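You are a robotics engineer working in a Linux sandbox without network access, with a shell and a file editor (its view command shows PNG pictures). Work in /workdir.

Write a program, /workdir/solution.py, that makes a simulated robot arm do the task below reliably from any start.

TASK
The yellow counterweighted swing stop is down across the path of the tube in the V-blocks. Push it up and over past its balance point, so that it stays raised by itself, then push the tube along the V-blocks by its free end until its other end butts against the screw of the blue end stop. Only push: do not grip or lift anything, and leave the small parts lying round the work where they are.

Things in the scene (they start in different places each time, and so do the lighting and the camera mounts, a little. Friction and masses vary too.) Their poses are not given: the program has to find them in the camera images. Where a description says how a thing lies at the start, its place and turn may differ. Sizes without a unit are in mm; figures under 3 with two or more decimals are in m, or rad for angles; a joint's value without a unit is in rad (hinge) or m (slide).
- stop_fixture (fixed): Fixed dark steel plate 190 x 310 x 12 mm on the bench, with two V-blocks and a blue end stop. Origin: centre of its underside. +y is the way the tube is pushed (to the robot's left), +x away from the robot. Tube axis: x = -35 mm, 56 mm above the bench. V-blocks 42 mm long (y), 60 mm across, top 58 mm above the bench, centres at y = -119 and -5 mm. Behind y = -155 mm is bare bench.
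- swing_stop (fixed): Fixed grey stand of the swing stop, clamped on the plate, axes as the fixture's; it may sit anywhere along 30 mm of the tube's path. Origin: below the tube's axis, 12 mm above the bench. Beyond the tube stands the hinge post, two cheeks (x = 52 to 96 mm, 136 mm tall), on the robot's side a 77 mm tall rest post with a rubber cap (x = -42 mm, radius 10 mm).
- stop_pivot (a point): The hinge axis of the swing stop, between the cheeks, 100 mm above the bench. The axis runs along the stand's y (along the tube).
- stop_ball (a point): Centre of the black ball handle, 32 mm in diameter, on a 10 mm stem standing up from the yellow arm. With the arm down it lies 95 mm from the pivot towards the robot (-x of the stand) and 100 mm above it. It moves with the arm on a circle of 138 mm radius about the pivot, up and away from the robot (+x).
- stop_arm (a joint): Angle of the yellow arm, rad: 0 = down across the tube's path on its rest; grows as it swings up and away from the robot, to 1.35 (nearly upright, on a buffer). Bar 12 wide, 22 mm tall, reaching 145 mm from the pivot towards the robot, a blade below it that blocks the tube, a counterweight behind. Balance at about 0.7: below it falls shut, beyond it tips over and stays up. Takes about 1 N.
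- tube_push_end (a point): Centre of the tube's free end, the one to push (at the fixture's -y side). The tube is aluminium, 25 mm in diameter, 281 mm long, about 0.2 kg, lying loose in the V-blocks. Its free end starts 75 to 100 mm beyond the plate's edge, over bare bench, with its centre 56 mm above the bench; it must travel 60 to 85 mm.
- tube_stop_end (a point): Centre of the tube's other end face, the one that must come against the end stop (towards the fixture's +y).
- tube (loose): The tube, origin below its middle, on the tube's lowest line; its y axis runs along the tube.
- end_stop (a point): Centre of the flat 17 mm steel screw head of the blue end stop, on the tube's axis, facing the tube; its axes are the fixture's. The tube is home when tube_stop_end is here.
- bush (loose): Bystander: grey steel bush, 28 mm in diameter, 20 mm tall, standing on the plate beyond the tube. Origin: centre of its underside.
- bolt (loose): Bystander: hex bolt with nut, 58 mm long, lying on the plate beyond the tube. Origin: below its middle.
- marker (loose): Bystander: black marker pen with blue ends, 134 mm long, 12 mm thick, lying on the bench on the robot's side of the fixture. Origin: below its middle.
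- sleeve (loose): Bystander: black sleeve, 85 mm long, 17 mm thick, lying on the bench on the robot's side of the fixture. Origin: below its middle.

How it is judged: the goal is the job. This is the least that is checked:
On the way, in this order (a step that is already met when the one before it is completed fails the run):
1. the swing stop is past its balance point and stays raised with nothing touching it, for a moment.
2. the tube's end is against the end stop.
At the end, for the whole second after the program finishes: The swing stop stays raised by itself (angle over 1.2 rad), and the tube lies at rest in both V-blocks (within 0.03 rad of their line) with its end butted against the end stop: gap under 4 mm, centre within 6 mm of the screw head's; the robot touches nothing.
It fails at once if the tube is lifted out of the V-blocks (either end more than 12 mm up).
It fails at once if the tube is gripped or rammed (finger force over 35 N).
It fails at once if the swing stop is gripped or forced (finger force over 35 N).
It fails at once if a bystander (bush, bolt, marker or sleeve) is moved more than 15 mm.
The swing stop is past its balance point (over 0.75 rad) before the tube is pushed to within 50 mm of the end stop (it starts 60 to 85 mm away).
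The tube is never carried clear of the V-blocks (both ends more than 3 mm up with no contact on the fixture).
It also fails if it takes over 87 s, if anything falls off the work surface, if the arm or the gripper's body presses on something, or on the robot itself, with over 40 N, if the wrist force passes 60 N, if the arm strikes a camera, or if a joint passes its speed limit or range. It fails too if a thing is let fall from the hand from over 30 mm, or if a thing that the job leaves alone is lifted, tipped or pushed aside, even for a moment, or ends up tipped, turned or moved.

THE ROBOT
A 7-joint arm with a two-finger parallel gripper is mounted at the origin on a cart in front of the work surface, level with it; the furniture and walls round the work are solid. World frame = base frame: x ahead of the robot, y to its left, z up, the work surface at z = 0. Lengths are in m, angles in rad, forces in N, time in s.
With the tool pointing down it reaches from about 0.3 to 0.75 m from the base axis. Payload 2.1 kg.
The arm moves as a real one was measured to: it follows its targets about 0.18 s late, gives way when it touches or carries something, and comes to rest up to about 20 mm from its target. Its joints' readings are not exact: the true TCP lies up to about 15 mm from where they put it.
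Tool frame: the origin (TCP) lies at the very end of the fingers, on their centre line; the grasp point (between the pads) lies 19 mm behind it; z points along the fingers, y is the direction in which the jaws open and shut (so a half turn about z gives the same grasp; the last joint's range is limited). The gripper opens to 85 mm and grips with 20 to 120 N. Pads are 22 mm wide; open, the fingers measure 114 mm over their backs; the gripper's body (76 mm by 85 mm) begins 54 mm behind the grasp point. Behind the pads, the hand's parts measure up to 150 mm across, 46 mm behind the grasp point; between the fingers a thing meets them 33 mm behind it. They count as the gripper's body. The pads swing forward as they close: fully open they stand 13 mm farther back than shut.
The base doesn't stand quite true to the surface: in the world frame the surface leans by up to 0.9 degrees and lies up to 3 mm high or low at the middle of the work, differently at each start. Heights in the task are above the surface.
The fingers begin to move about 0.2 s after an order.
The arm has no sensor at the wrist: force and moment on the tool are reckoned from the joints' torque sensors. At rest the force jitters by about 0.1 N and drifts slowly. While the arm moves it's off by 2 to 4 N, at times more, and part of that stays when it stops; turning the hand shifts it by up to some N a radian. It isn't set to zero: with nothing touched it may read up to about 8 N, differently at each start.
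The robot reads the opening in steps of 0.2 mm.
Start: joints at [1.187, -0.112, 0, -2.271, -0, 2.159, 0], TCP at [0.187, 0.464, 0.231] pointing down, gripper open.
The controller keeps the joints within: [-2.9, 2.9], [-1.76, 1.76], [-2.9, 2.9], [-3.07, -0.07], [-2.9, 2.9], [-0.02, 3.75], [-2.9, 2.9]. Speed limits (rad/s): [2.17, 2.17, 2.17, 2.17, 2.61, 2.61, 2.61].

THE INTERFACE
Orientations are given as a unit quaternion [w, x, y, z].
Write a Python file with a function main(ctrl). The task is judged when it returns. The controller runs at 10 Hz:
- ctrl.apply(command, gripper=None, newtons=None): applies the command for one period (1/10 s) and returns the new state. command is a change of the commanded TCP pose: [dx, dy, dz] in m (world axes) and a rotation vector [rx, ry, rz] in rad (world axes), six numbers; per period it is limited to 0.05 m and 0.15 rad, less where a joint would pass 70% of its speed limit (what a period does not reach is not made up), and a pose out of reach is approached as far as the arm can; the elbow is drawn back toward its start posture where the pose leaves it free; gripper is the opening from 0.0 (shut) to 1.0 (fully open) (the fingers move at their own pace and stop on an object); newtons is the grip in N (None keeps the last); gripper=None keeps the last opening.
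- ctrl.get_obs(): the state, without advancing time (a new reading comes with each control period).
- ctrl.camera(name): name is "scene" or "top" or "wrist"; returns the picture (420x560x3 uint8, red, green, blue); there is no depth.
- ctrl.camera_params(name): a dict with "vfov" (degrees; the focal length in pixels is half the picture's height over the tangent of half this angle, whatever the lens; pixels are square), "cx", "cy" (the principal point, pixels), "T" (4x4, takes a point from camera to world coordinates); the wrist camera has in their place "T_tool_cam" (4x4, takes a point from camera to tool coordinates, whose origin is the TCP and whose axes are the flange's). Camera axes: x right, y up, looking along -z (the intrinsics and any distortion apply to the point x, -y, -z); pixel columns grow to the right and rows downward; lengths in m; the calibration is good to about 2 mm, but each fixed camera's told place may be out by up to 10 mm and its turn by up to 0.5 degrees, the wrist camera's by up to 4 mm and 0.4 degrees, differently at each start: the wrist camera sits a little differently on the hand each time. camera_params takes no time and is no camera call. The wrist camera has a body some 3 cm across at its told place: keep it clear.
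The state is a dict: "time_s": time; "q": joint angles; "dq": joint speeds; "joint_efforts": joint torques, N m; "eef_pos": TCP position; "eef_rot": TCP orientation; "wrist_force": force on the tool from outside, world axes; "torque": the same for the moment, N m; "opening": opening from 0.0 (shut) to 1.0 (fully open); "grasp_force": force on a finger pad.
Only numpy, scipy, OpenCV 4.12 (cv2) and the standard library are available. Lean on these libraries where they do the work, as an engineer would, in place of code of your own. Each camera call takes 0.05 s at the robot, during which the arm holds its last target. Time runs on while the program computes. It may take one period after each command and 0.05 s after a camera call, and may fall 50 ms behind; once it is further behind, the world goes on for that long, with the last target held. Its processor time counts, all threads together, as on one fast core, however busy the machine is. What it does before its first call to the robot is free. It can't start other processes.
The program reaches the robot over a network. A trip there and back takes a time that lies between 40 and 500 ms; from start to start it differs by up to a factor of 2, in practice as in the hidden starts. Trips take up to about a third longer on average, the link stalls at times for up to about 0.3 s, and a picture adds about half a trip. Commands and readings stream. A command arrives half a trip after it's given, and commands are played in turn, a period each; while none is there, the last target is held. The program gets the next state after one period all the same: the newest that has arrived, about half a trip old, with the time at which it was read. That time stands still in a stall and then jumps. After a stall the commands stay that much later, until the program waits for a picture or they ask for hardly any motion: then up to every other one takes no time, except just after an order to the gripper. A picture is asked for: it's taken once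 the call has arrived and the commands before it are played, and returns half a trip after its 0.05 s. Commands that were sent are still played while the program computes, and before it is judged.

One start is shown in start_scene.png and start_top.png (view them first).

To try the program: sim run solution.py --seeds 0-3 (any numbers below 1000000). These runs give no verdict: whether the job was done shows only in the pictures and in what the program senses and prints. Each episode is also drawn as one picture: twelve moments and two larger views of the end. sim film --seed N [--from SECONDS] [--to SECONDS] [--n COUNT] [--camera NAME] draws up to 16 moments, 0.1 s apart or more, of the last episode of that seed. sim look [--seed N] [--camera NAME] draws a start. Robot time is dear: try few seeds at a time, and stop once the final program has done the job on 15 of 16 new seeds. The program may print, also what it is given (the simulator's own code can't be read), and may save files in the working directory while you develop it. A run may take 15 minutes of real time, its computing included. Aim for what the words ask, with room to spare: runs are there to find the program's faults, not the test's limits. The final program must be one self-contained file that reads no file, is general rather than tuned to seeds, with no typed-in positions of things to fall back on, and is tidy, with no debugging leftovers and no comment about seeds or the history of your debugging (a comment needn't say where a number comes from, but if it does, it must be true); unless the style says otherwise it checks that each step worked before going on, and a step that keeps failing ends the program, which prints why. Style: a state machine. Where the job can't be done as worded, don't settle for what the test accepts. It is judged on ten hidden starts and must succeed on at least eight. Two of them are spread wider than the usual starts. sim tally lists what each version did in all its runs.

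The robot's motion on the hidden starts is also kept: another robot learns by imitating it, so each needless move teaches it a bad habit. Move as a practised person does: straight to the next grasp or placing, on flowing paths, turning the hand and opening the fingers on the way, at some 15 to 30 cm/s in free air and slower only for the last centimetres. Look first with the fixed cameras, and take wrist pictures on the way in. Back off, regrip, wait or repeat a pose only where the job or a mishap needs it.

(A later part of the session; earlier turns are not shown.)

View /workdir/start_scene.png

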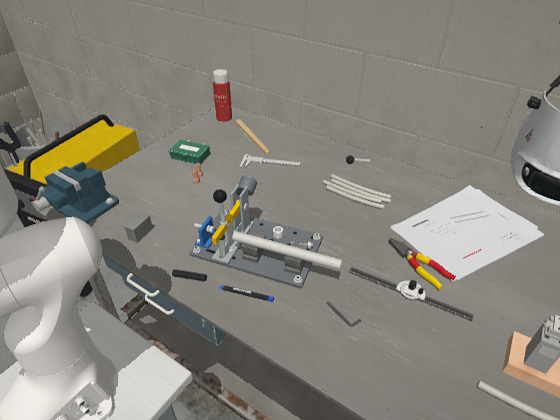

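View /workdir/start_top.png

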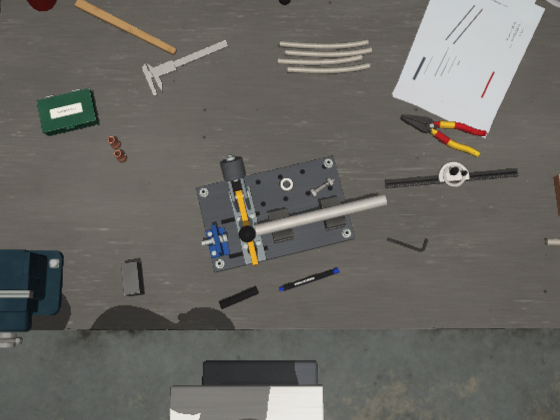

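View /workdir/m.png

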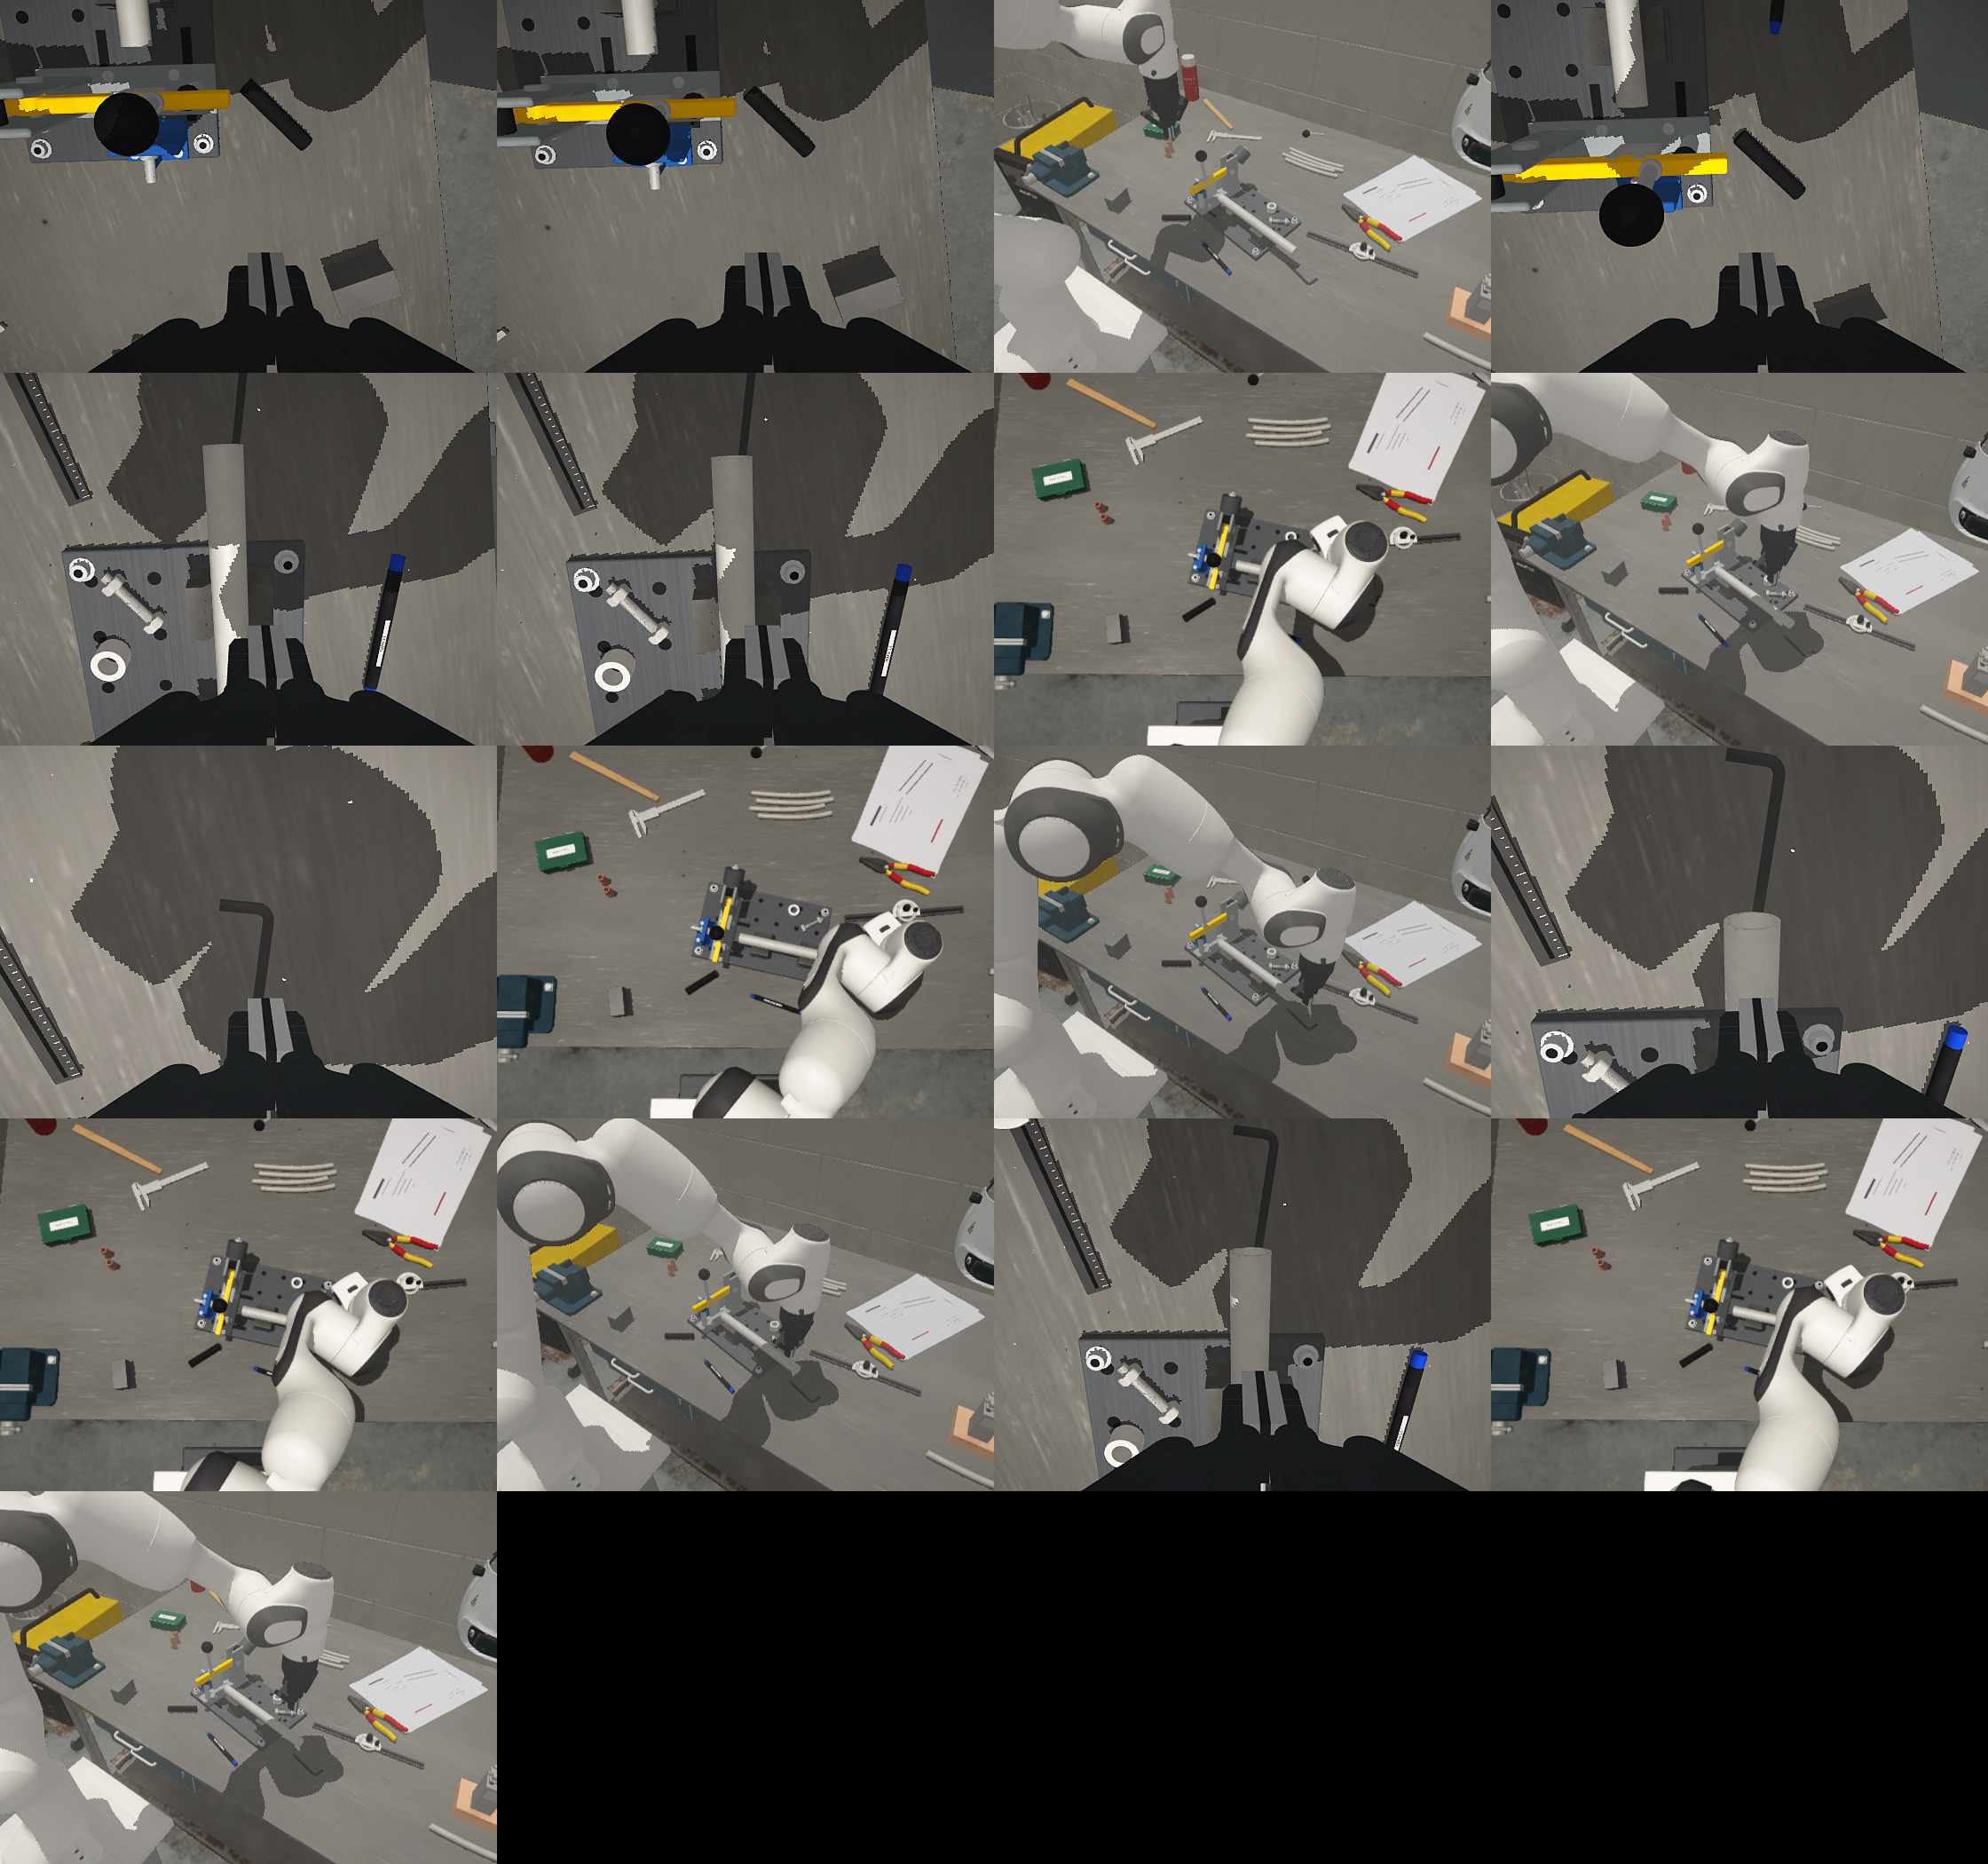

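```bash
cd /workdir; cat > kin.py <<'E'
import numpy as np
from scipy.spatial.transform import Rotation as Ro
DH=[(0,.333,0),(0,0,-1),(0,.316,1),(.0825,0,1),(-.0825,.384,-1),(0,0,1),(.088,0,1)]
def fk(q,tool=np.eye(4)):
    T=np.eye(4);Z=[];P=[]
    for (a,d,al),t in zip(DH,q):
        ca,sa=(1,0) if al==0 else (0,al);c,s=np.cos(t),np.sin(t)
        T=T@np.array([[c,-s,0,a],[s*ca,c*ca,-sa,-d*sa],[s*sa,c*sa,ca,d*ca],[0,0,0,1]]);Z.append(T[:3,2]);P.append(T[:3,3])
    T=T@tool
    J=np.array([np.r_[np.cross(z,T[:3,3]-p),z] for z,p in zip(Z,P)]).T
    return T,J
E
cat > an1.py <<'E'
import pickle,numpy as np,sys
from kin import *
np.set_printoptions(precision=1,suppress=True,linewidth=200)
log,pics=pickle.load(open('d/p1.pkl','rb'))
def M(p,q):
    T=np.eye(4);T[:3,:3]=Ro.from_quat(q,scalar_first=True).as_matrix();T[:3,3]=p;return T
for i in (0,60,140):
    o=log[i][2];tool=np.linalg.inv(fk(o['q'])[0])@M(o['eef_pos'],o['eef_rot']);print(np.round(tool*1000,1))
q0=np.array([1.187,-0.112,0,-2.271,0,2.159,0]);q=log[0][2]['q'].copy();Q=[]
for p,r,o in log:
    G=M(p,r)
    for _ in range(5):
        T,J=fk(q,tool);e=np.r_[G[:3,3]-T[:3,3],Ro.from_matrix(G[:3,:3]@T[:3,:3].T).as_rotvec()]
        Ji=np.linalg.pinv(J);q=q+Ji@e+(np.eye(7)-Ji@J)@(o['q']-q)
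    Q.append(q)
for i in list(range(28,36,3))+[49,82]+list(range(100,151,2)):
    o=log[i][2];print(i,o['q']*57.3,(o['q']-Q[i-4])*1000,(Q[i-4]-Q[i-5])*1000)
E
python3 an1.py; python3 -c "
import pickle,cv2,numpy as np
log,pics=pickle.load(open('d/p1.pkl','rb'))
a=cv2.resize(pics[1][1][260:420,200:400,::-1],None,fx=5,fy=5,interpolation=cv2.INTER_CUBIC)
a=(255*(a/255.)**.5).astype('uint8')
b=cv2.resize(pics[3][1][60:180,130:260,::-1],(866,800),interpolation=cv2.INTER_CUBIC)
b=(255*(b/255.)**.6).astype('uint8')
cv2.imwrite('m.png',np.hstack([a,b]))"
```

View /workdir/m.png

```text
[[1000.     0.    -0.     0. ]
 [  -0.  1000.    -0.    -0. ]
 [   0.     0.  1000.   280.4]
 [   0.     0.     0.  1000. ]]
[[1000.     0.     0.     0. ]
 [  -0.  1000.    -0.    -0. ]
 [  -0.     0.  1000.   280.4]
 [   0.     0.     0.  1000. ]]
[[1000.    -0.     0.     0. ]
 [   0.  1000.     0.     0. ]
 [  -0.    -0.  1000.   280.4]
 [   0.     0.     0.  1000. ]]
28 [  33.2  -17.4  -25.4 -133.1   -8.3  117.8  -64.2] [-81.8  -1.   72.1 -26.6  18.6  29.6  -7.5] [-15.5  10.1   2.6   9.7   6.2  -0.6 -19.3]
31 [  31.7  -17.3  -24.  -133.1   -7.8  117.8  -64.5] [-30.2 -13.5  29.3 -29.2   1.3  26.4  12.9] [-0.8  0.1  0.8 -0.   0.3  0.  -0.2]
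34 [  26.4  -16.6  -19.  -133.1   -6.2  117.8  -65.8] [-109.6   -4.3  103.5  -29.1   25.    25.9   -6.3] [-11.7   1.5  10.7  -0.1   3.8   0.5  -3. ]
49 [  17.2  -16.1  -14.8 -134.9   -5.   118.4  -71.2] [-38.3   4.5  38.    7.    6.6 -19.9   7.7] [-10.9   0.9  10.3  -0.1   3.5   0.3  -2.8]
82 [ -13.5    4.4  -15.8 -125.6    1.1  129.  -106.8] [-30.6 -12.8  34.4 -18.7 -15.8  -7.9  23.5] [-1.7 -0.   1.7 -0.  -0.2  0.   0.1]
100 [ -29.3   19.   -10.4 -120.2    4.3  137.7 -119.2] [-17.1 -14.5  19.6 -20.8 -27.3 -10.4  32.7] [-5.1 -0.4  5.2 -0.1 -2.7  0.2  1.8]
102 [ -30.    19.    -9.7 -120.1    4.3  137.7 -119.2] [-13.4 -13.5  17.6 -18.9 -19.7 -10.9  27.5] [-7.9 -0.5  8.1 -0.1 -4.2  0.2  2.9]
104 [ -31.4   19.    -8.3 -120.     4.3  137.7 -119.2] [-26.4 -12.7  30.3 -17.9 -13.5 -11.2  23.4] [-5.6 -0.3  5.7 -0.  -3.   0.2  2. ]
106 [ -31.4   19.    -8.2 -120.     4.3  137.7 -119.2] [-17.1 -12.1  20.9 -17.9  -8.5 -11.5  19.9] [-5.3 -0.3  5.4 -0.  -2.8  0.1  1.9]
108 [ -31.8   19.    -7.8 -120.     4.3  137.7 -119.2] [ -5.2  -9.    8.  -15.2   2.8 -12.6  10.1] [ 1.3 -1.5  0.4 -1.9 -0.5  0.4  1.9]
110 [ -32.    19.    -7.2 -120.     4.3  137.8 -119.2] [-14.8  -3.6  16.7  -8.3   4.6 -14.1   2.8] [ 2.5 -3.2  1.2 -4.  -1.1  0.9  4.3]
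112 [ -32.1   19.    -6.6 -120.     4.3  137.7 -119.2] [-17.4   5.   18.    2.   10.2 -16.6 -10.3] [ 1.  -4.6  4.3 -5.5 -2.9  1.3  7. ]
114 [ -32.1   19.    -6.  -120.     4.2  137.7 -119. ] [-20.2  15.5  19.8  14.7  14.9 -19.4 -23.4] [ 0.9 -5.5  5.6 -6.6 -3.6  1.4  8.7]
116 [ -32.1   19.    -5.2 -120.1    3.9  137.7 -118.1] [-26.   25.8  24.3  27.2  14.9 -22.2 -26.1] [ 3.  -5.9  4.3 -7.1 -2.9  1.4  9. ]
118 [ -32.1   18.5   -4.5 -120.6    3.6  137.7 -117.2] [-31.3  30.3  26.9  32.7  15.8 -25.  -29.2] [ 2.1 -6.1  5.7 -7.2 -3.4  1.4  9.9]
120 [ -32.1   17.8   -3.7 -121.4    3.3  137.8 -116.2] [-33.4  30.1  26.8  33.4  18.1 -26.6 -32.8] [ 0.8 -5.9  7.1 -6.9 -3.8  1.2 10.3]
122 [ -32.    17.2   -3.1 -122.1    3.   137.9 -115.3] [-32.5  30.   23.3  33.4  20.9 -26.9 -36.9] [-0.2 -5.4  7.8 -6.2 -3.8  1.  10. ]
124 [ -31.6   16.6   -2.6 -122.8    2.8  138.  -114.4] [-26.1  30.1  17.6  32.8  23.7 -26.5 -38.4] [ 0.9 -4.7  5.9 -5.3 -2.8  0.8  8.6]
126 [ -31.3   16.2   -2.3 -123.3    2.6  138.1 -113.5] [-21.6  29.5  13.9  31.9  25.5 -26.2 -39.1] [ 0.8 -3.7  4.8 -4.2 -2.1  0.6  7. ]
128 [ -31.1   15.8   -2.  -123.8    2.5  138.2 -113. ] [-20.1  28.7  12.4  30.8  26.3 -25.9 -39.6] [ 0.4 -2.5  3.5 -2.8 -1.5  0.4  4.9]
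130 [ -31.    15.5   -1.7 -124.1    2.4  138.2 -112.5] [-18.5  26.7  12.4  28.4  26.4 -25.4 -38.2] [-0.1 -1.2  2.  -1.3 -0.8  0.2  2.4]
132 [ -31.    15.4   -1.6 -124.2    2.4  138.3 -112.4] [-16.5  25.4  11.4  26.8  26.6 -25.  -37.3] [-1.1 -0.   1.1 -0.  -0.4  0.   0.3]
134 [ -31.    15.4   -1.6 -124.2    2.3  138.3 -112.4] [-14.   25.2   9.1  26.5  27.1 -24.8 -37.5] [-1.2 -0.   1.2 -0.  -0.5  0.   0.3]
136 [ -31.    15.4   -1.5 -124.2    2.3  138.3 -112.3] [-12.9  25.2   9.2  26.4  26.3 -24.7 -36.2] [-0.3 -0.   0.3 -0.  -0.1  0.   0.1]
138 [ -31.    15.4   -1.5 -124.2    2.3  138.3 -112.3] [-12.7  25.3   9.   26.4  26.4 -24.7 -36.2] [-0.1 -0.   0.1 -0.  -0.   0.   0. ]
140 [ -31.    15.3   -1.5 -124.2    2.2  138.3 -112.3] [-11.7  26.8   8.   25.7  26.7 -20.3 -36.4] [-0.9 -3.7  0.9  0.7 -0.6 -4.4  0.4]
142 [ -31.    14.3   -1.5 -124.2    2.2  138.1 -112.2] [-10.9  34.2   7.9  19.8  27.4   6.9 -36.6] [ -0.5 -14.3   0.4   3.6  -1.1 -17.9   0.7]
144 [ -31.    12.3   -1.5 -124.2    2.1  136.3 -112.1] [ -9.4  34.3   6.8   8.5  28.6  22.1 -37. ] [ -0.8 -17.8   0.7   6.3  -1.2 -24.    0.9]
146 [ -31.     9.7   -1.5 -124.2    2.   133.8 -112.1] [ -7.7  20.    5.1  -5.1  29.4  23.5 -37. ] [ -0.9 -15.1   0.9   7.3  -1.  -22.4   0.7]
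148 [ -31.     8.    -1.5 -123.9    2.   131.9 -112. ] [ -6.5  10.2   3.9 -11.3  29.7  22.1 -36.7] [ -0.5  -7.9   0.5   4.7  -0.5 -12.6   0.3]
150 [ -31.     7.5   -1.5 -123.8    2.   131.4 -112. ] [ -6.1   5.4   3.6 -11.7  29.4  19.  -36.3] [-0.1 -0.   0.1 -0.  -0.   0.   0. ]
```

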